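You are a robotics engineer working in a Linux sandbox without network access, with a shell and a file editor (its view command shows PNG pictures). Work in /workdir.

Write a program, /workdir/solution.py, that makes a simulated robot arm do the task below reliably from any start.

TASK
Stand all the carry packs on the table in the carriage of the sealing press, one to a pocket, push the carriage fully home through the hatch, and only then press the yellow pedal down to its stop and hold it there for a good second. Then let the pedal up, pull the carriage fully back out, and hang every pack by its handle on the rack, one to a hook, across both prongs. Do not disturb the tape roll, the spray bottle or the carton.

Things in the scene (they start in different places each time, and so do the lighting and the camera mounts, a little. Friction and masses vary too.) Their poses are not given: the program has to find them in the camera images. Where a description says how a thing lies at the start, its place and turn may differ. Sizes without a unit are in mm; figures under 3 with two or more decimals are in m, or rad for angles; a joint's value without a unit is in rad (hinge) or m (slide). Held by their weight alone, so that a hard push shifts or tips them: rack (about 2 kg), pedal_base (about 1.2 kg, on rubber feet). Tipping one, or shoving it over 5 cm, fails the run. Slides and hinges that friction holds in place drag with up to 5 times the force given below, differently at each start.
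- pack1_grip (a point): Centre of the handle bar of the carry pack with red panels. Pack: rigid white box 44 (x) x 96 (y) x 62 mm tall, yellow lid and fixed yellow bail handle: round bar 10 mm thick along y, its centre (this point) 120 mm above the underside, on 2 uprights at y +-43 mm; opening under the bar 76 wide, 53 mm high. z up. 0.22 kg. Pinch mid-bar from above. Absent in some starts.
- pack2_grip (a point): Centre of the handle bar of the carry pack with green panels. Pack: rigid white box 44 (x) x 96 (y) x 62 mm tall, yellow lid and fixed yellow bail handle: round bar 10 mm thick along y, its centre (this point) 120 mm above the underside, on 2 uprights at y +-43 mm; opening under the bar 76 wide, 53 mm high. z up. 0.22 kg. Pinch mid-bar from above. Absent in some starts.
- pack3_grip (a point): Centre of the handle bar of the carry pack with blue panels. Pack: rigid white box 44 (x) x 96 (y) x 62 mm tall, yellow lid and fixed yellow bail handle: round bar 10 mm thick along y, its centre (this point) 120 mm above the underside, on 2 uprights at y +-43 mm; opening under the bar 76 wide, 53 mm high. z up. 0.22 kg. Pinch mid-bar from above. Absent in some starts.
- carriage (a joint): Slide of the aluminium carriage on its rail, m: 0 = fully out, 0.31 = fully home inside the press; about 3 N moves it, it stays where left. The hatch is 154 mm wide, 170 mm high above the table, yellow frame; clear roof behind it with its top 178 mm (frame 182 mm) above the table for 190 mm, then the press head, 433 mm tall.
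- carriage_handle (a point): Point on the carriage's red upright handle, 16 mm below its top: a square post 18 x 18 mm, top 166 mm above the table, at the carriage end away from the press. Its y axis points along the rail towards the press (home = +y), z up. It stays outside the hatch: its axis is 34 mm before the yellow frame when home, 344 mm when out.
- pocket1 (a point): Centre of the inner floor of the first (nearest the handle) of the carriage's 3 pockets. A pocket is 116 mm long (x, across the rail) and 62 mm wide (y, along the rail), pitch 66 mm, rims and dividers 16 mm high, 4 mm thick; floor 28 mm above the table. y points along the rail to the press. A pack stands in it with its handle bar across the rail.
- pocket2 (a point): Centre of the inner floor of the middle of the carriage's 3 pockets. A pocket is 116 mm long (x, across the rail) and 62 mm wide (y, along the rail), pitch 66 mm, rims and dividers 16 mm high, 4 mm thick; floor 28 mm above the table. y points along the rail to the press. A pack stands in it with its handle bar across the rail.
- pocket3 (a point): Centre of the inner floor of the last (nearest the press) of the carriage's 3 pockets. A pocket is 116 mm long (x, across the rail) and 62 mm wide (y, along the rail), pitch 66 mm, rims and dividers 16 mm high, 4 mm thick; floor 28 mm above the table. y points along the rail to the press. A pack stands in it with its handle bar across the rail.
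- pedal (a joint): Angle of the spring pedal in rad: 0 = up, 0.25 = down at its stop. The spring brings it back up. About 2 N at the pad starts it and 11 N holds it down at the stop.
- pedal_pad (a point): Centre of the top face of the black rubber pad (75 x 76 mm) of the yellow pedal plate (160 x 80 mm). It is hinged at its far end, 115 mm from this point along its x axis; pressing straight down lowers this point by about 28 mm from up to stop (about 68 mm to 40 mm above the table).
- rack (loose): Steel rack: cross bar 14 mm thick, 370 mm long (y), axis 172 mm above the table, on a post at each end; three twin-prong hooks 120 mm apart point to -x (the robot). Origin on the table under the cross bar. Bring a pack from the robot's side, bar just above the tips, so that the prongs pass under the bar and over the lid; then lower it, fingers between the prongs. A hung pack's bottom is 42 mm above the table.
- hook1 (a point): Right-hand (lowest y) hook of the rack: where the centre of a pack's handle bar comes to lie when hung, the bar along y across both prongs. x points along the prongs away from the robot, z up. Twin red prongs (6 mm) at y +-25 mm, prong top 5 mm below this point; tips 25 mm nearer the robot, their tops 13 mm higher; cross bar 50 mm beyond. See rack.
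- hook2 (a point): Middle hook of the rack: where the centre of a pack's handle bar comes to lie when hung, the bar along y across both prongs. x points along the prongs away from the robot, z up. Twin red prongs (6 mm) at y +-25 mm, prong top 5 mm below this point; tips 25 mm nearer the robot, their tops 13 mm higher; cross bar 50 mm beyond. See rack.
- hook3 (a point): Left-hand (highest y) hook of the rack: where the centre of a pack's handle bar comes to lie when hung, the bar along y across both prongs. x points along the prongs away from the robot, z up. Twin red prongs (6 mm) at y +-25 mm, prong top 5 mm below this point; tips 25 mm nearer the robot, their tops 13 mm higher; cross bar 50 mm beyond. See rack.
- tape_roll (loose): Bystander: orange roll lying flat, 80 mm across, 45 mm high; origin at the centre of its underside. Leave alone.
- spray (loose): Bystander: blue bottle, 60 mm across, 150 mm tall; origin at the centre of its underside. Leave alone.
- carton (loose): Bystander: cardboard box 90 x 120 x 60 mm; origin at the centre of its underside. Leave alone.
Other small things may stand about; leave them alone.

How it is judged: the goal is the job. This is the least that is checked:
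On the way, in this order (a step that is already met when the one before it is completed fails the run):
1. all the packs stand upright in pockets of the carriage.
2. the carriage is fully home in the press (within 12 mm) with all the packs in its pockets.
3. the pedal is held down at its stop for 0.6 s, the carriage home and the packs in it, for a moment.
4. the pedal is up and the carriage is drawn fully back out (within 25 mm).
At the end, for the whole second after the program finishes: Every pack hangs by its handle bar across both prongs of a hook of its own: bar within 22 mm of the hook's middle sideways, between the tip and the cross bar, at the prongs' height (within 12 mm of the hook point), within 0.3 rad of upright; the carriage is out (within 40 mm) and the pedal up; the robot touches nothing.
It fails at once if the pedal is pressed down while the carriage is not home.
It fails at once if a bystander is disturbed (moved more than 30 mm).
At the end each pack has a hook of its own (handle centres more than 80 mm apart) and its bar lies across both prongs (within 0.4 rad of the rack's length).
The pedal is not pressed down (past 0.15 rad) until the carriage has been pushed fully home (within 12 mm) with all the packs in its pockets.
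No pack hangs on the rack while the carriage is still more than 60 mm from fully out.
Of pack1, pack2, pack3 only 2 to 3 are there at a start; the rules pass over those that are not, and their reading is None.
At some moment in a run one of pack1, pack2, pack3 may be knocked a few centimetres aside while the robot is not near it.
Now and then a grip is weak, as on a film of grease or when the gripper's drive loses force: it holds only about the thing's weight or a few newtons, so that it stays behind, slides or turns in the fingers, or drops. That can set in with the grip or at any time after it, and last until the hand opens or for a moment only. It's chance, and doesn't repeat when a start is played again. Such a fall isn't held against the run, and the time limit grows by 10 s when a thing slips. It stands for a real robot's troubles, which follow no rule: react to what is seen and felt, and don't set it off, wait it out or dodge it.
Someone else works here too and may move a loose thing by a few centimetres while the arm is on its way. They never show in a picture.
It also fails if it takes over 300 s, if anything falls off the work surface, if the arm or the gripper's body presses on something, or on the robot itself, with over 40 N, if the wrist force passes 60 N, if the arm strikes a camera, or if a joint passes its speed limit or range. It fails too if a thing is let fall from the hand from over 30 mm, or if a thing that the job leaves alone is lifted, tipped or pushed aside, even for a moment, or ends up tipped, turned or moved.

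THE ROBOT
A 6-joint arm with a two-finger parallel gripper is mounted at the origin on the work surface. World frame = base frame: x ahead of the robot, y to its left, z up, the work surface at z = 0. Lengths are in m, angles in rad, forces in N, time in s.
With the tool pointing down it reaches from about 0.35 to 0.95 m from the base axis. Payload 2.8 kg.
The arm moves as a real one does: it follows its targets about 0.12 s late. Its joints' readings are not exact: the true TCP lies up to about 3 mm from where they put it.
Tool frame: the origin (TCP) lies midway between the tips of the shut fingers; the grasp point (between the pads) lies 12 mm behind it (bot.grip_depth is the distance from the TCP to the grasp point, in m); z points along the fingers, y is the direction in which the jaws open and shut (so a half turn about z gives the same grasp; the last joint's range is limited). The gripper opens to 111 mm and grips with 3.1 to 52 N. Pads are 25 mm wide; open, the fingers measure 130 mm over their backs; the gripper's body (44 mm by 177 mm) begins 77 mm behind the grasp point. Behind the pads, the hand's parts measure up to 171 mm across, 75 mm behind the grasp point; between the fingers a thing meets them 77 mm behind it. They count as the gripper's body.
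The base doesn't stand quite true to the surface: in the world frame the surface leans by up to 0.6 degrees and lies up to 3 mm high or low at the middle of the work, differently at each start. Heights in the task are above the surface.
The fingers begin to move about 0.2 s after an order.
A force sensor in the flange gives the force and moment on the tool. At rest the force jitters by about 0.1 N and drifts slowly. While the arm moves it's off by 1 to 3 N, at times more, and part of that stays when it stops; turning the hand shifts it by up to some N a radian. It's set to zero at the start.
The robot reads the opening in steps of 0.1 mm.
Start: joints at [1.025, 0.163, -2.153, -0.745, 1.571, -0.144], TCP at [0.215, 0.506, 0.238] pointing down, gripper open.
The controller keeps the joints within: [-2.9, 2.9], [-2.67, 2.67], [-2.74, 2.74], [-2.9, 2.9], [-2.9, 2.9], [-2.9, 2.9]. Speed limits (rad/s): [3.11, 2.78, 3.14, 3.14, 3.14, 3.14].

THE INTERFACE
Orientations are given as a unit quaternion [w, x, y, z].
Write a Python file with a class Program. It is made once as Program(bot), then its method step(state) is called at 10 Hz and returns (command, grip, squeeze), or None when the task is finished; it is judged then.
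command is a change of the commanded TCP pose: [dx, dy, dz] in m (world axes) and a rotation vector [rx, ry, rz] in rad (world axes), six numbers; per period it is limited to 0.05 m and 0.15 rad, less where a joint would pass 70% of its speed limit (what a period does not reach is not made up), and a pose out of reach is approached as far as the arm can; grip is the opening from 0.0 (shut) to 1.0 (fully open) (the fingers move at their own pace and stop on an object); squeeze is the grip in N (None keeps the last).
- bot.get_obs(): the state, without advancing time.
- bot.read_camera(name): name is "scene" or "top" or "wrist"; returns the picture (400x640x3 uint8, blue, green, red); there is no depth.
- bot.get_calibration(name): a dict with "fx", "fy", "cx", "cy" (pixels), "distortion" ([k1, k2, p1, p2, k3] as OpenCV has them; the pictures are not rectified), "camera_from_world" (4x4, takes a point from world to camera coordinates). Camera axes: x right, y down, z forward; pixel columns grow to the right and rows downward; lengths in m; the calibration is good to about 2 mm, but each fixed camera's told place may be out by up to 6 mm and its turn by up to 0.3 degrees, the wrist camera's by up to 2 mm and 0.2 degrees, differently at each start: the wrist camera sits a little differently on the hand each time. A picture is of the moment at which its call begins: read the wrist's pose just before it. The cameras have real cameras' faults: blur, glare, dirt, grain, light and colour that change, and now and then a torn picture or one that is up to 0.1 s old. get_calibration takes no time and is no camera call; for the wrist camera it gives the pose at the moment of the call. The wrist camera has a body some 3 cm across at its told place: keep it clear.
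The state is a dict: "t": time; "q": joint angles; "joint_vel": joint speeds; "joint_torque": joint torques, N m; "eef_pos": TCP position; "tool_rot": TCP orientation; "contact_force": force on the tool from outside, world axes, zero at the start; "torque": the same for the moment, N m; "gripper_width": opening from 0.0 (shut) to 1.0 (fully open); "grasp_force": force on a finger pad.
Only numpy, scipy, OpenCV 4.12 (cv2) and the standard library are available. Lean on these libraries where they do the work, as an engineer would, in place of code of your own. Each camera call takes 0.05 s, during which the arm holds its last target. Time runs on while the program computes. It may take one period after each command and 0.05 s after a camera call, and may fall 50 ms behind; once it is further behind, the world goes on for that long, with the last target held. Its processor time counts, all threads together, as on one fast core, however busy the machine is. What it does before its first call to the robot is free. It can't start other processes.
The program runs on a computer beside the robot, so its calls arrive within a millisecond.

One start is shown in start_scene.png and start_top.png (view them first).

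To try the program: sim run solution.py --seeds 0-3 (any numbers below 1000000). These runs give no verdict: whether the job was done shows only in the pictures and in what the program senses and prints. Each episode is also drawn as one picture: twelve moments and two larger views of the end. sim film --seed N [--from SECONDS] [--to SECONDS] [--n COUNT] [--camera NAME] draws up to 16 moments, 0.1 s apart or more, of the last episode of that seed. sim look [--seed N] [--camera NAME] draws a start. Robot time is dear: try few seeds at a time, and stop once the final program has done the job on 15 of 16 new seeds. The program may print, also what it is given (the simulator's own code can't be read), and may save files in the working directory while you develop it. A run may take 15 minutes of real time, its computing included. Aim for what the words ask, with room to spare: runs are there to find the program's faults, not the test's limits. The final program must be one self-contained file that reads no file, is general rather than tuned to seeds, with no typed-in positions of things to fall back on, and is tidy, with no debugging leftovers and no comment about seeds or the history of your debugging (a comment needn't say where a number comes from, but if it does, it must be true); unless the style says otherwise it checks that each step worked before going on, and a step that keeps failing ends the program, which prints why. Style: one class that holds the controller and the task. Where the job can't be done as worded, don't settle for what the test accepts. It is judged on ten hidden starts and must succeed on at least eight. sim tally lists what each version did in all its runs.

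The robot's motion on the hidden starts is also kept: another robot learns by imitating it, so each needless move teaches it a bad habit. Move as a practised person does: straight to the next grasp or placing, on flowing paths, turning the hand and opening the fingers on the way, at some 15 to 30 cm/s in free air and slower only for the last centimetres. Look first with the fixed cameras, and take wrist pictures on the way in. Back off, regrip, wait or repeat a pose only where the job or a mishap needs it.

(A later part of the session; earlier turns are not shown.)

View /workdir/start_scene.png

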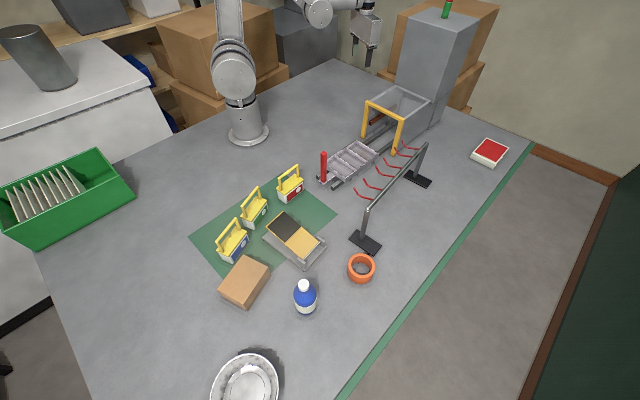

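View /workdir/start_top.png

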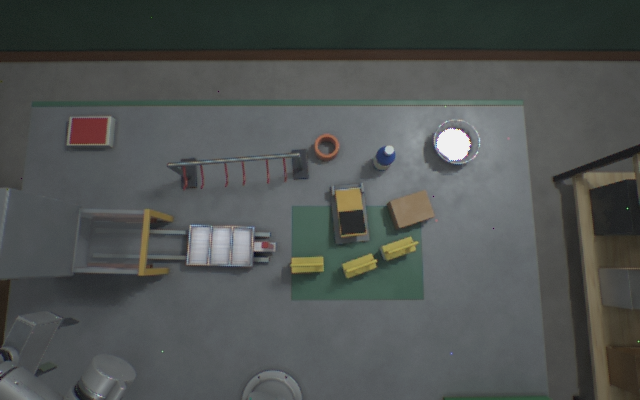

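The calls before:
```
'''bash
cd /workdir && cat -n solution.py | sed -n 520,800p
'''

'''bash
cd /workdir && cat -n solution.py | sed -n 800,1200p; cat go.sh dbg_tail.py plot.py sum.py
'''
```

```text
   520	        """Go to drop above goal() and come down to it, watching the target once within sight_range.
   521	
   522	        True on arrival with two wrist pictures that agree on where the target is."""
   523	        target.sightings, target.sure = [], False
   524	        first = goal()
   525	        arch = self.arch(first + (0, 0, drop, 0, 0, 0))
   526	        shares = [min(1, apart(self.lead, pose) / max(apart(self.lead, first), 1e-6)) for pose in arch]
   527	        pause = 0
   528	
   529	        def route():
   530	            last = goal()
   531	            return [(pose + share * (last - first), FAST) for pose, share in zip(arch, shares)] + [(last, NEAR)]
   532	
   533	        def looking():
   534	            nonlocal pause
   535	            pause -= 1
   536	            hand = self.hand()
   537	            if pause <= 0 and apart(hand, goal()) < sight_range and abs(hand[3] - goal()[3]) < 0.7:
   538	                self.watch(target)
   539	                pause = 2 if target.sure else 1
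   540	            return until and until()
   541	
   542	        if not (yield from self.follow(route, looking)):
   543	            return False
   544	        for _ in range(10):
   545	            if target.sure and apart(self.hand(), goal()) < 0.005:
   546	                return True
   547	            if not (yield from self.go((goal(), NEAR), until=looking)):
   548	                break
   549	        return False
   550	
   551	    def clear_press_head(self, goal):
   552	        """If the straight way from the start to goal grazes the tall press head, set off along the press first."""
   553	        head = shifted(self.frame.pose, y=0.34)
   554	        if any(gap(np.r_[point, head[3:]], (0.1, 0.1), head, (0.1, 0.15)) < 0.005
   555	               for point in np.linspace(self.lead[:3], goal[:3], 30)):
   556	            beside = shifted(self.frame.pose, local(self.lead[:3], self.frame.pose)[0], 0.08)
   557	            yield from self.go((np.r_[beside[:2], self.lead[2:]], FAST))
   558	
   559	    # ------------------------------------------------------------------ finding things
   560	
   561	    def survey(self):
   562	        """Find everything with the fixed cameras."""
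   563	        for _ in range(TRIES):
   564	            views = [self.fixed_view(name, shots=2) for name in ("top", "scene")]
   565	            found = {}
   566	            for model, yaws in ((FRAME, np.linspace(-0.4, 0.4, 11)), (POST, [0]), (RACK, np.linspace(-0.4, 0.4, 21)),
   567	                                (PEDAL, np.linspace(-1.05, 1.05, 15)), (PACK, PACK_YAWS)):
   568	                found[model.name] = self.candidates(views, model, yaws)
   569	                if found[model.name] and model.colour == "amber":
   570	                    for view, pose in zip(views, found[model.name][0]):
   571	                        block_out(view, model.parts, pose)
   572	            missing = [name for name, poses in found.items() if len(poses) < (2 if name == PACK.name else 1)]
   573	            if not missing:
   574	                break
   575	            yield from self.wait(0.2)
   576	        else:
   577	            raise RuntimeError(f"the fixed cameras do not show the {', '.join(missing)}")
   578	        in_top, in_scene = found[FRAME.name][0]
   579	        error = np.r_[(in_top - in_scene)[:2] / 2, 0, 0, 0, 0]
   580	        self.lenses["top"].error, self.lenses["scene"].error = error[:3].copy(), -error[:3]
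   581	        self.frame, self.post, self.rack, self.pedal = (
   582	            thing(model, found[model.name][0][0] - error) for model in (FRAME, POST, RACK, PEDAL))
   583	        self.packs = [thing(PACK, in_top - error) for in_top, _ in found[PACK.name][:len(POCKETS)]]
   584	        rail = self.frame.pose - self.post.pose
   585	        self.frame.pose[3] = self.post.pose[3] = np.arctan2(-rail[0], rail[1])
   586	        self.surveyed_post = self.post.pose
   587	
   588	    @staticmethod
   589	    def candidates(views, model, yaws):
   590	        """Separate places where both fixed cameras see the model, best first, as (pose in top, pose in scene)."""
   591	        top, scene = views
   592	        spread = LEVEL * (1, 1, 1, model is not POST, 1, 1)
   593	        count, least = (5, 1.4) if model is PACK else (2, 1.15)
   594	        centre, fits, found = np.r_[WORK_CENTRE, model.height], [], []
   595	        for guess in search(views if model is POST else [top], model, centre, WORK_HALF, yaws, count):
   596	            in_top, top_quality = fit([top], model, guess, spread, (4, 3, 3))
   597	            in_scene, scene_quality = fit([scene], model, in_top, spread, (6, 3))
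   598	            fits.append((top_quality + scene_quality, in_top, in_scene))
   599	        for quality, in_top, in_scene in sorted(fits, key=lambda result: -result[0]):
   600	            separate = all(gap(in_top, PACK_HALF, better, PACK_HALF) > -0.01 for better, _ in found)
   601	            if quality > least and apart(in_top, in_scene) < 0.03 and separate:
   602	                found.append((in_top, in_scene))
   603	        return found
   604	
   605	    def refind(self, view, target, spread, reaches, half, yaws):
   606	        """Fit the target where it was. If it is not there, search within half of that place."""
   607	        best = fit([view], target.model, target.pose, spread, reaches)
   608	        if best[1] < 0.7 and not tilt(target.pose):
   609	            for guess in search([view], target.model, target.pose, (half, half), yaws, 3):
   610	                if best[1] < 0.7 and all(apart(guess, pack.pose) > 0.03 for pack in self.packs if pack is not target):
   611	                    best = max(best, fit([view], target.model, guess, spread, reaches), key=lambda result: result[1])
   612	        return best
   613	
   614	    def glance(self, packs):
   615	        """See from above whether any of the packs on the table has been moved since it was last seen."""
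   616	        view = self.fixed_view("top")
   617	        for pack in packs:
   618	            pose, quality = self.refind(view, pack, LEVEL, (4, 3), 0.1, PACK_YAWS)
   619	            if quality >= 0.7:
   620	                pack.pose = pose
   621	
   622	    def watch(self, target):
   623	        """Correct the target's pose from a wrist picture. One may be torn or old, so two have to agree."""
   624	        view, model, tilted = self.wrist_view(), target.model, tilt(target.pose) > 0
   625	        if self.held:
   626	            block_out(view, PACK_BODY, self.measure_grip(view))
   627	        for pack in self.packs:
   628	            if pack is not self.held and pack is not target and (model is PACK or model is RACK):
   629	                block_out(view, PACK_BODY if model is RACK else PACK.parts, pack.pose)
   630	        spread = np.array([0.015, 0.015, 0.003 * (tilted or model is RACK),
   631	                           0.1 * (model.turn > 0), 0.05 * tilted, 0.05 * tilted])
   632	        yaws = np.unique(target.pose[3] + model.turn * np.linspace(-1, 1, 7))
   633	        pose, quality = self.refind(view, target, spread, (16, 8, 4), 0.06, yaws)
   634	        if quality < 0.55:
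   635	            return
   636	        target.sightings.append(pose)
   637	        alike = [seen for seen in target.sightings[-5:] if apart(seen, pose) < 0.004 and abs(seen[3] - pose[3]) < 0.05]
   638	        target.sure = len(alike) > 1
   639	        if target.sure:
   640	            self.update(target, np.median(alike[-3:], axis=0))
   641	        if target is self.post and len(alike) > 2 and self.surveyed_post is not None:
   642	            self.correct_fixed_cameras()
   643	
   644	    def update(self, target, pose):
   645	        """Give the target a new pose. The packs in the carriage or on the rack go along with it."""
   646	        place_of = self.pocket_of if target is self.post else self.hook_of if target is self.rack else None
   647	        for pack in self.packs:
   648	            if place_of and place_of(pack) is not None:
   649	                pack.pose = np.r_[placed(local(pack.pose[:3], target.pose), pose), pack.pose[3:]]
   650	        target.pose = pose
   651	
   652	    def correct_fixed_cameras(self):
   653	        """Take the fixed cameras' error from where the wrist camera finds the post."""
   654	        correction, self.surveyed_post = self.post.pose - self.surveyed_post, None
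   655	        if np.linalg.norm(correction) < 0.015:
   656	            for name in ("top", "scene"):
   657	                self.lenses[name].error -= correction[:3]
   658	            for known in [self.frame, self.rack, self.pedal] + self.loose_packs():
   659	                known.pose = known.pose + correction
   660	
   661	    @staticmethod
   662	    def upright_at(view, pose):
   663	        """The pose of a pack that the view shows upright at about pose, else None."""
   664	        spread = np.array([0.005, 0.005, 0.003, 0.03, 0.02, 0.02])
   665	        seen, quality = fit([view], PACK, pose, spread, (12, 6, 4) if view.close else (5, 3))
   666	        if quality > 0.6 and tilt(seen) < 0.13 and -0.016 < seen[2] - pose[2] < 0.012 and apart(seen, pose) < 0.02:
   667	            return np.r_[seen[:2], pose[2], seen[3], 0, 0]
   668	        return None
   669	
   670	    def strayed_pack(self):
   671	        """A pack that is no longer seen where it was left, or None."""
   672	        doubtful = self.packs
   673	        for _ in range(2 * TRIES):
   674	            for look in (self.wrist_view, lambda: self.fixed_view("scene")):
   675	                view = look()
   676	                doubtful = [pack for pack in doubtful if self.upright_at(view, pack.pose) is None]
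   677	                if not doubtful:
   678	                    return None
   679	                yield from self.tick()
   680	        return doubtful[0]
   681	
   682	    def relocate(self, pack):
   683	        """Find a pack that is not where it should be, however it lies."""
   684	        near = self.hand() if self.held else pack.pose
   685	        self.held, self.opening = None, BAR_OPENING
   686	        height = max(self.lead[2], 0.24)
   687	        yield from self.go((at_height(shifted(self.lead), height), FAST), settle=0.4)
   688	        for _ in range(TRIES):
   689	            views = [self.wrist_view(), self.fixed_view("scene"), self.fixed_view("top")]
   690	            for view in views:
   691	                for known in [self.frame, self.pedal] + [other for other in self.packs if other is not pack]:
   692	                    block_out(view, known.model.parts, known.pose, 9 if view.close else 5)
   693	            near, witnesses = search_fallen(views, near)
   694	            near, quality = fit(witnesses, PACK, near, np.array([0.01, 0.01, 0.01, 0.1, 0.1, 0.1]), (10, 6, 4))
   695	            if quality > 0.65:
   696	                if tilt(near) < 0.1:
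   697	                    near = at_height(shifted(near), PACK.height if near[2] < PACK.height + 0.012 else near[2])
   698	                pack.pose = near
   699	                return
   700	            # Look again from above that place, but within reach and short of the press head.
   701	            x, y, _ = local(near[:3], self.frame.pose)
   702	            above = shifted(self.frame.pose, x, min(y, 0.06))[:2]
   703	            above *= np.clip(np.hypot(*above), 0.38, 0.8) / np.hypot(*above)
   704	            yield from self.go((np.r_[above, height, self.lead[3] / 2, 0, 0], FAST), settle=0.4)
   705	        raise RuntimeError("a pack is lost and the cameras do not show where it lies")
   706	
   707	    # ------------------------------------------------------------------ gripping
   708	
   709	    def grasp(self):
   710	        self.opening = 0
   711	        for _ in range(12):
   712	            yield from self.tick()
   713	            if self.state["grasp_force"] > 0.5 * self.squeeze or self.width() < 0.003:
   714	                break
   715	
   716	    def release(self, opening):
   717	        """Open the fingers, and wait only until they have begun to part."""
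   718	        width, self.opening, self.held = self.width(), opening, None
   719	        for _ in range(8):
   720	            yield from self.tick()
   721	            if self.width() > min(width + 0.003, opening - 0.003):
   722	                break
   723	
   724	    def dropped(self):
   725	        """Whether the fingers have shut on nothing. A hand on its way down halts, so as not to follow the pack."""
   726	        gone = self.width() < 0.006
   727	        if gone and self.lead[2] < self.hand()[2] - 0.003:
   728	            self.halt()
   729	        return gone
   730	
   731	    def grip(self):
   732	        """The pose of the held pack's lid in the hand's frame."""
   733	        return np.median(self.grips[-3:], axis=0)
   734	
   735	    def measure_grip(self, view):
   736	        """Measure how the held pack sits in the hand, and return its pose."""
   737	        hand = self.hand()
   738	        guess = np.r_[hand[:3], (rotation(hand) * rotation(self.grip())).as_euler("ZYX")]
   739	        spread = np.array([0.004, 0.004, 0.004, 0.02, 0.03, 0.05])
   740	        pose, quality = fit([view], PACK, guess, spread, (10, 4))
   741	        if quality < 0.6:
   742	            pose, quality = max((fit([view], PACK, hand + (0, 0, 0, 0, 0, roll), spread * (1, 1, 1, 1, 4, 4), (16, 8, 4))
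   743	                                 for roll in (-0.4, 0, 0.4)), key=lambda result: result[1])
   744	        if quality < 0.6:
   745	            return guess
   746	        angles = (rotation(hand).inv() * rotation(pose)).as_euler("ZYX")
   747	        self.grips.append(np.r_[local(placed(LID, pose), hand), angles * (np.abs(angles) > 0.08)])
   748	        return pose
   749	
   750	    def holding(self, pose):
   751	        """The hand's pose that puts the held pack at pose."""
   752	        grip = self.grip()
   753	        turn = rotation(pose) * rotation(grip).inv()
   754	        return np.r_[placed(LID, pose) - turn.apply(grip[:3]), turn.as_euler("ZYX")]
   755	
   756	    # ------------------------------------------------------------------ packs
   757	
   758	    def pocket_of(self, pack):
   759	        x, y, z = local(pack.pose[:3], self.post.pose)
   760	        turn = facing(pack.pose, self.post.pose[3])[3] - self.post.pose[3]
   761	        seated = max(abs(turn), tilt(pack.pose)) < 0.2 and abs(x) < 0.015 and -0.016 < z < 0.011
   762	        return next((i for i, along in enumerate(POCKETS) if seated and abs(y - along) < 0.015), None)
   763	
   764	    def hook_of(self, pack):
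   765	        x, y, z = local(pack.pose[:3], self.rack.pose)
   766	        turn = facing(pack.pose, self.rack.pose[3] + np.pi / 2)[3] - self.rack.pose[3] - np.pi / 2
   767	        hanging = max(abs(turn), tilt(pack.pose)) < 0.25 and abs(x) < 0.02 and abs(z) < 0.014
   768	        return next((i for i, along in enumerate(HOOKS) if hanging and abs(y - along) < 0.02), None)
   769	
   770	    def loose_packs(self):
   771	        return [pack for pack in self.packs if self.pocket_of(pack) is None]
   772	
   773	    def over_prongs(self):
   774	        """Whether the hand is past the tips of the prongs, at about their height."""
   775	        x, y, z = local(self.lead[:3], self.rack.pose)
   776	        return -0.025 < x < 0.05 and abs(y) < 0.17 and -0.02 < z < 0.05
   777	
   778	    def shift_packs(self, place_of, choose, carry):
   779	        """Carry packs until place_of(pack) names a place for each. choose() gives the next pack and its place."""
   780	        mishaps = 0
   781	        while mishaps <= 2 * TRIES:
   782	            if any(place_of(pack) is None for pack in self.packs):
   783	                pack, along = choose()
   784	                if not (yield from carry(pack, along)):
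   785	                    yield from self.relocate(pack)
   786	                mishaps += place_of(pack) is None
   787	            else:
   788	                pack = yield from self.strayed_pack()
   789	                if pack is None:
   790	                    return
   791	                yield from self.relocate(pack)
   792	                mishaps += 1
   793	        raise RuntimeError(f"trying to {carry.__name__} the packs keeps failing")
   794	
   795	    def next_to_load(self):
   796	        """A fallen pack or else the one nearest the carriage, and the free pocket nearest the press."""
   797	        loose = self.loose_packs()
   798	        if self.surveyed_post is None:
   799	            self.glance([pack for pack in loose if not tilt(pack.pose)])
   800	        free = set(range(len(self.packs))) - {self.pocket_of(pack) for pack in self.packs}
```

```text
   800	        free = set(range(len(self.packs))) - {self.pocket_of(pack) for pack in self.packs}
   801	        return min(loose, key=lambda pack: (not tilt(pack.pose), apart(pack.pose, self.post.pose))), POCKETS[max(free)]
   802	
   803	    def next_to_hang(self):
   804	        """The outer hooks come first, each with the pack at its end of the carriage: that leaves most room."""
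   805	        taken = [self.hook_of(pack) for pack in self.packs]
   806	        along = next(HOOKS[i] for i in (2, 0, 1) if i < len(self.packs) and i not in taken)
   807	        waiting = [pack for pack, hook in zip(self.packs, taken) if hook is None]
   808	        return min(waiting, key=lambda pack: (self.pocket_of(pack) is not None, -along * pack.pose[1])), along
   809	
   810	    def pick(self, pack):
   811	        """Pinch the pack's bar and lift it a little. True if it is between the fingers."""
   812	        most_yaw = np.arctan2(pack.pose[1], pack.pose[0]) + 2.5         # keeps the last joint off its limit
   813	        pack.pose = facing(pack.pose, min(self.lead[3] / 2, most_yaw - np.pi / 2))
   814	        blocks = self.blocks(without=pack)
   815	        if np.hypot(*pack.pose[:2]) < 0.32 or any(
   816	                top > pack.pose[2] + 0.065 and gap(pack.pose, HAND_HALF, *block) < 0 for *block, top in blocks):
   817	            raise RuntimeError("a pack has fallen where the hand cannot get at its bar")
   818	        leaning = abs(pack.pose[5]) > 0.2
   819	        self.opening, self.squeeze = BAR_OPENING, SWING_SQUEEZE if leaning else PACK_SQUEEZE
   820	
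   821	        def bar(z):
   822	            return np.r_[pack.pose[:2], z, pack.pose[3], np.clip(pack.pose[4], -0.5, 0.5), 0]
   823	
   824	        if not (yield from self.close_in(pack, lambda: bar(pack.pose[2] + 0.032), 0.04, 0.1)):
   825	            return False
   826	        floor = max((top for *block, top in blocks
   827	                     if top < pack.pose[2] and gap(pack.pose, (0.013, 0.027), *block) < 0), default=0.008)
   828	        pinch = bar(max(pack.pose[2] - BAR_DEPTH, floor + self.bot.grip_depth + 0.002))
   829	        if not (yield from self.go((pinch, SLOW if leaning else CLOSE), until=self.bump(10))):
   830	            return False
   831	        yield from self.grasp()
   832	        if not 0.007 < self.width() < 0.014:
   833	            return False
   834	        self.held, self.grips = pack, [np.r_[LID + (0, 0, BAR_DEPTH), 0, 0, 0]]
   835	        if leaning:
   836	            yield from self.swing_up(pack)
   837	        else:
   838	            yield from self.go((shifted(self.lead, z=0.02), NEAR))
   839	        x, y, _ = local(self.lead[:3], self.rack.pose)
   840	        if x > ENTRY + 0.008 and abs(y) < 0.2 and not self.over_prongs():       # it had fallen under the prongs
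   841	            yield from self.go((np.r_[shifted(self.rack.pose, ENTRY, y)[:2], self.lead[2:]], CLOSE), until=self.bump(12))
   842	        return not self.dropped()
   843	
   844	    def swing_up(self, pack):
   845	        """Raise a toppled pack's bar over its foot. In a light pinch the pack turns upright about the round bar."""
   846	        foot, start = placed((0, 0, -PACK.height), pack.pose), self.lead
   847	        half_way = np.r_[0.7 * start[:2] + 0.3 * foot[:2], 0.3 * start[2] + 0.7 * (foot[2] + 0.11), start[3], 0, 0]
   848	        above = np.r_[foot[:2], foot[2] + 0.135, half_way[3:]]
   849	        yield from self.go((half_way, CLOSE), (above, CLOSE), until=self.dropped, settle=0.5)
   850	        self.squeeze = PACK_SQUEEZE
   851	        for _ in range(2):
   852	            self.measure_grip(self.wrist_view())
   853	
   854	    def let_go(self, pack, pose, opening, rise):
   855	        """Release the pack and look at it while the hand rises. True if it is upright at pose."""
   856	        yield from self.release(opening)
   857	        yield from self.go((at_height(self.lead, self.lead[2] + rise), FAST))
   858	        pack.pose = pose
   859	        for _ in range(3):
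   860	            seen = self.upright_at(self.wrist_view(), pose)
   861	            if seen is not None:
   862	                pack.pose = seen
   863	                return True
   864	            yield from self.tick()
   865	        return False
   866	
   867	    def load(self, pack, along):
   868	        """Stand the pack in the pocket that lies along from the post. True if that worked."""
   869	        if not (yield from self.pick(pack)):
   870	            return False
   871	
   872	        def pocket(z):
   873	            # A pack that sits a little high or low in the hand shows that the table lies that much high or low.
   874	            table = np.clip(self.grip()[2] - LID[2] - BAR_DEPTH, -0.005, 0.008)
   875	            return at_height(shifted(self.post.pose, y=along), table + POCKET_FLOOR + PACK.height + z)
   876	
   877	        def hand(z):
   878	            return self.holding(pocket(z))
   879	
   880	        for tries_left in (1, 0):
   881	            if not (yield from self.close_in(self.post, lambda: hand(0.04), 0.06, along - 0.04, self.dropped)):
   882	                if self.dropped():
   883	                    return False
   884	                if not tries_left:
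   885	                    raise RuntimeError("the wrist camera does not show the carriage handle")
   886	            else:
   887	                bump = self.bump(6)
   888	                yield from self.go((hand(0.022), 0.12), (hand(0.0005), SLOW),
   889	                                   until=lambda: bump() or self.dropped(), settle=0.2)
   890	                if self.dropped() or self.hand()[2] < hand(0.007)[2] or not tries_left:
   891	                    return (yield from self.let_go(pack, pocket(0), BAR_OPENING, 0.04))
   892	            yield from self.go((hand(0.06), NEAR))
   893	
   894	    def hang(self, pack, along):
   895	        """Hang the pack on the hook that lies along from the rack's middle. True if that worked."""
   896	        if not (yield from self.pick(pack)):
   897	            return False
   898	        side = -1 if along > 0 else 1               # keeps the wrist camera over the rack
   899	        blocks = [block for *block, top in self.blocks(without=pack, rack=False) if top > 0.06]
   900	
   901	        def hook(x, y, z, lean=0.0):
   902	            return shifted(self.rack.pose, x, along + y, z, side * np.pi / 2, -side * lean)
   903	
   904	        def hand(*offset):
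   905	            return self.holding(hook(*offset))
   906	
   907	        def room(x, y):
   908	            return min(gap(hook(x, y, 0), PACK_HALF, *block) for block in blocks)
   909	
   910	        # With no room to come down in front of the hook, the pack comes down aside of it and slides along just
   911	        # before the tips, its lid under them. Where even that is tight, its box is leant further under them.
   912	        aside = max(np.arange(-13, 14) / 100, key=lambda y: min(room(ENTRY, y), 0.011) - 0.01 * abs(y))
   913	        lean = 0.2 * (room(LANE, 0) < 0.01)
   914	        over = OVER_TIPS + 0.004 * bool(aside)
   915	
   916	        def lane():
   917	            return [(hand(LANE - 0.02 * lean, y, over, lean), 0.09) for y in (aside, 0) if aside]
   918	
   919	        for _ in range(TRIES):
   920	            if self.over_prongs():
   921	                yield from self.go((at_height(self.lead, hand(0, 0, over)[2]), 0.07),
   922	                                   until=lambda: self.watch(self.rack), settle=0.2)
   923	                legs = []
   924	            elif (yield from self.close_in(self.rack, lambda: hand(ENTRY, aside, over), 0.05, 0.07, self.dropped)):
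   925	                legs = lane()
   926	            elif self.dropped():
   927	                return False
   928	            else:
   929	                continue
   930	            bump = self.bump(6)
   931	            yield from self.go(*legs, (hand(0, 0, OVER_TIPS), CLOSE), (hand(0, 0, 0.012), CLOSE),
   932	                               (hand(0, 0, -0.001), SLOW), until=lambda: bump() or self.dropped(), settle=0.2)
   933	            if self.dropped() or np.linalg.norm((self.hand() - hand(0, 0, 0))[:3]) < 0.01:
   934	                return (yield from self.let_go(pack, hook(0, 0, 0), HOOK_OPENING, 0.055))
   935	            if not self.over_prongs():
   936	                yield from self.go(*lane()[:1], (hand(ENTRY, aside, over), 0.09))
   937	        raise RuntimeError("the hook cannot be seen, or the way onto it is blocked")
   938	
   939	    # ------------------------------------------------------------------ press
   940	
   941	    def slide(self, home):
   942	        """Take the carriage by its post and move it to its stop, home or out."""
   943	        end = HOME_GAP if home else HOME_GAP + STROKE
   944	
   945	        def post(z):
   946	            return shifted(self.post.pose, z=z)
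   947	
   948	        for _ in range(TRIES):
   949	            at_hatch = apart(self.frame.pose, self.post.pose) < HOME_GAP + 0.016
   950	            self.opening, self.squeeze = HATCH_OPENING if at_hatch else POST_OPENING, POST_SQUEEZE
   951	            arrived = False
   952	            if ((yield from self.close_in(self.post, lambda: post(0.058), 0.015, 0.1)) and
   953	                    (yield from self.go((post(0.04), CLOSE), (post(0.026), 0.06), (post(0), 0.12), until=self.bump(8)))):
   954	                self.opening = POST_HOLD
   955	                yield from self.wait(FINGER_DELAY + (self.width() - POST_HOLD) / FINGER_SPEED)
   956	                arrived = yield from self.drag(1 if home else -1, apart(self.frame.pose, self.post.pose) - end)
   957	                yield from self.release(HATCH_OPENING)
   958	            yield from self.go((at_height(self.lead, 0.21), 0.2))
   959	            if arrived:
   960	                self.frame.pose = at_height(shifted(self.post.pose, y=end), self.frame.pose[2])
   961	                return
   962	        raise RuntimeError(f"the carriage does not go {'home' if home else 'out'}")
   963	
   964	    def drag(self, way, distance):
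   965	        """Move the post along the rail. True if it meets a stop at about that distance.
   966	
   967	        The fingers hold the post with a little play, so that the stiff arm does not fight the rail, and with
   968	        a light squeeze, so that they give way at the stop."""
   969	        start, idle, drags = self.lead.copy(), self.force(), []
   970	
   971	        def blocked(limit):
   972	            drags.append(-way * rotation(start).inv().apply(self.force() - idle)[1])
   973	            forced_open = len(drags) > 2 and self.width() > POST_HOLD + 0.004
   974	            return (drags[-1] > limit or forced_open) and self.halt()
   975	
   976	        nearly = way * max(way * distance - (0.012 if way > 0 else 0.008), 0)
   977	        free = yield from self.go((shifted(start, y=nearly), 0.2), until=lambda: blocked(25))
   978	        if free:
   979	            limit = np.median(drags) + 6 if len(drags) > 4 else 21
   980	            free = yield from self.go((shifted(start, y=distance + way * 0.022), 0.028),
   981	                                      until=lambda: blocked(limit), settle=0.2)
   982	        moved = local(self.hand()[:3], start)[1] - way * (self.width() - POST_WIDTH) / 2
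   983	        self.update(self.post, shifted(self.post.pose, y=moved))
   984	        return not free and drags[-1] > np.median(drags) + 4 and abs(moved - distance) < 0.02
   985	
   986	    def tread(self):
   987	        """Press the pedal to its stop with the shut fingers, hold it there, and let it up."""
   988	        self.opening = 0
   989	        tall = [block for *block, top in self.blocks() if top > 0.11]
   990	
   991	        def room(yaw):
   992	            return min(gap(np.r_[self.pedal.pose[:3], yaw, 0, 0], HAND_HALF, *block) for block in tall)
   993	
   994	        yaw = max((0, 0.4, 0.8), key=lambda yaw: min(room(yaw), 0.02))
   995	
   996	        def pad(z):
   997	            """The finger tips z above the raised pad, which draws away from its hinge as it goes down."""
   998	            x, y = shifted(self.pedal.pose, x=0.23 * min(z, 0))[:2]
   999	            return np.array([x, y, PEDAL.height + self.bot.grip_depth + z, yaw, 0, 0])
  1000	
  1001	        for _ in range(TRIES):
  1002	            stopped = False
  1003	            if (yield from self.close_in(self.pedal, lambda: pad(0.03), 0.06, 0.08)):
  1004	                idle = self.force()[2]
  1005	                free = yield from self.go((pad(0.006), 0.12), (pad(-0.019), SLOW), (pad(-0.044), 0.012),
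  1006	                                          until=lambda: self.force()[2] - idle > 15 and self.halt())
  1007	                stopped = not free and self.hand()[2] < pad(-0.016)[2]
  1008	                for _ in range(round(PEDAL_HOLD / PERIOD) if stopped else 0):
  1009	                    yield from self.tick()
  1010	                    self.lead[2] += np.clip(0.00002 * (self.force()[2] - idle - PEDAL_FORCE), -0.0002, 0.0002)
  1011	                yield from self.go((pad(0), CLOSE))
  1012	            yield from self.go((pad(0.06), FAST))
  1013	            if stopped:
  1014	                return (yield from self.check_pedal_up())
  1015	        raise RuntimeError("the pedal cannot be seen, or does not go down to its stop")
  1016	
  1017	    def check_pedal_up(self):
  1018	        for _ in range(2 * TRIES):
  1019	            for look, reaches in ((self.wrist_view, (12, 4)), (lambda: self.fixed_view("scene"), (5, 3))):
  1020	                if fit([look()], PEDAL, self.pedal.pose, LEVEL, reaches)[1] > 0.6:
  1021	                    return
  1022	                yield from self.tick()
  1023	        raise RuntimeError("the pedal does not come back up")
#!/bin/bash
cd /workdir; mkdir -p data/p; cat solution.py dbg_tail.py $2 > dbg.py; sim run dbg.py --seeds $1 > out.txt; python3 - <<'P'
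import re,os,glob
t=open('out.txt').read()
left=[]
for blk in re.split(r'(?m)^(?=seed \d+:)',t):
    m=re.match(r'seed (\d+):',blk)
    if not m: continue
    i=re.search(r'(?m)^\s+([0-9a-f]{8})$',blk)
    if i: os.rename(f'data/r{i[1]}.pkl',f'data/r{m[1]}.pkl')
    else: left.append(m[1])
rest=[f for f in glob.glob('data/r*.pkl') if len(f)==18]
if len(left)==1 and len(rest)==1: os.rename(rest[0],f'data/r{left[0]}.pkl')
elif rest: print('unassigned',rest)
print(re.sub(r'seed \d+ drawn, picture: ','',re.sub(r'\(forces smoothed.*?limit\)','',re.sub(r'  printed:\s+[0-9a-f]{8}\n','',t))))
P


# ---- dev only
import os, pickle, time as _time
np.set_printoptions(precision=4, suppress=True, linewidth=200)
_Base = Program
class _Bot:
    def __init__(s, bot, put): s.b, s.put, s.grip_depth, s.n = bot, put, bot.grip_depth, 0
    def get_obs(s): return s.b.get_obs()
    def get_calibration(s, n): return s.b.get_calibration(n)
    def read_camera(s, n):
        st, c = s.b.get_obs(), s.b.get_calibration(n); im = s.b.read_camera(n)
        s.put('pics', (n, st, c, im)); s.n += 1; return im
class Program(_Base):
    def __init__(self, bot):
        self.id = os.urandom(4).hex(); print(self.id); self.f = open(f'data/r{self.id}.pkl', 'wb')
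        super().__init__(_Bot(bot, self.put))
    def put(self, k, v):
        if k == 'pics':
            name = f'data/p/{self.id}_{self.bot.n}.npy'; np.save(name, v[3]); v = v[:3] + (name,)
        pickle.dump((k, v), self.f); self.f.flush()
    def log(self, *a):
        self.put('log', (self.state['t'], self.bot.n - 1) + a)
    def step(self, state):
        t = _time.process_time()
        try: r = super().step(state)
        except Exception:
            import traceback; print(traceback.format_exc()); r = None
        self.put('steps', (state, self.sent.copy(), self.opening, _time.process_time() - t))
        return r
import sys,numpy as np,cv2
from rec import load
r=load(sys.argv[1],False);T=np.array([s[0]['t'] for s in r['steps']]);P=np.array([s[0]['eef_pos'] for s in r['steps']]);W=np.array([s[0]['gripper_width'] for s in r['steps']])
v=np.linalg.norm(np.diff(P,axis=0),axis=1)/np.diff(T)
rows=[]
for t0 in (0,22,44):
    im=np.full((330,1540,3),255,np.uint8)
    for t in range(23): cv2.line(im,(t*70,0),(t*70,330),(220,220,220));cv2.putText(im,str(t0+t),(t*70+2,12),0,.4,(0,0,0))
    for y in (0,.1,.2,.3): cv2.line(im,(0,int(320-y*950)),(1540,int(320-y*950)),(220,220,220))
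    for x,y,c in((T[1:],v,(0,0,255)),(T,P[:,2],(255,0,0)),(T,W*.111,(0,150,0))):
        cv2.polylines(im,[np.int32(np.c_[(x-t0)*70,320-y*950])],False,c,1,cv2.LINE_AA)
    rows.append(im)
cv2.imwrite('b.png',np.vstack(rows))
import sys,numpy as np
from rec import load
np.set_printoptions(precision=1,suppress=True,linewidth=200)
for seed in sys.argv[1:]:
    r=load(seed,False);print('==',seed,'maxcpu',sorted([round(s[3],2) for s in r['steps']])[-4:],'pics',len(r['pics']))
    for l in r['log']:
        t,n,k=l[:3];a=l[3:]
        if k in('seated','hung'): print(f'{t:.1f}',k,a[0][:3]*1e3,a[1],end=' ')
        elif k=='left': print('left',a[0]*1e3,(a[1]*100),f'{a[2]:.2f}')
        elif k=='slid': print(f'{t:.1f} slid {a[0]*1e3:.1f} {a[1]*1e3:.1f}')
        elif k=='aside': print('aside',np.array(a)*1e3,end=' ')
        elif k=='glance' and (a[2]<.7 or np.abs(a[1][:2]).max()>.006): print(f'{t:.1f} #{n} glance',a[0],a[1][:4]*1e3,f'{a[2]:.2f}')
        elif k=='watch' and a[2]<.6: print(f'{t:.1f} #{n} poor',a[0],f'{a[2]:.2f}')
        elif k=='grip' and (a[2]<.6 or abs(a[0][2]-.004)>.007 or np.abs(a[1]).max()>.07): print(f'{t:.1f} #{n} grip',a[0]*1e3,a[1]*100,f'{a[2]:.2f}')
        elif k=='mishap': print(f'{t:.1f} #{n} MISHAP',a[0]*1e3,a[1])
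        elif k=='fallen': print(f'{t:.1f} #{n} fallen',a[1]*1e3,f'{a[2]:.2f}')
```

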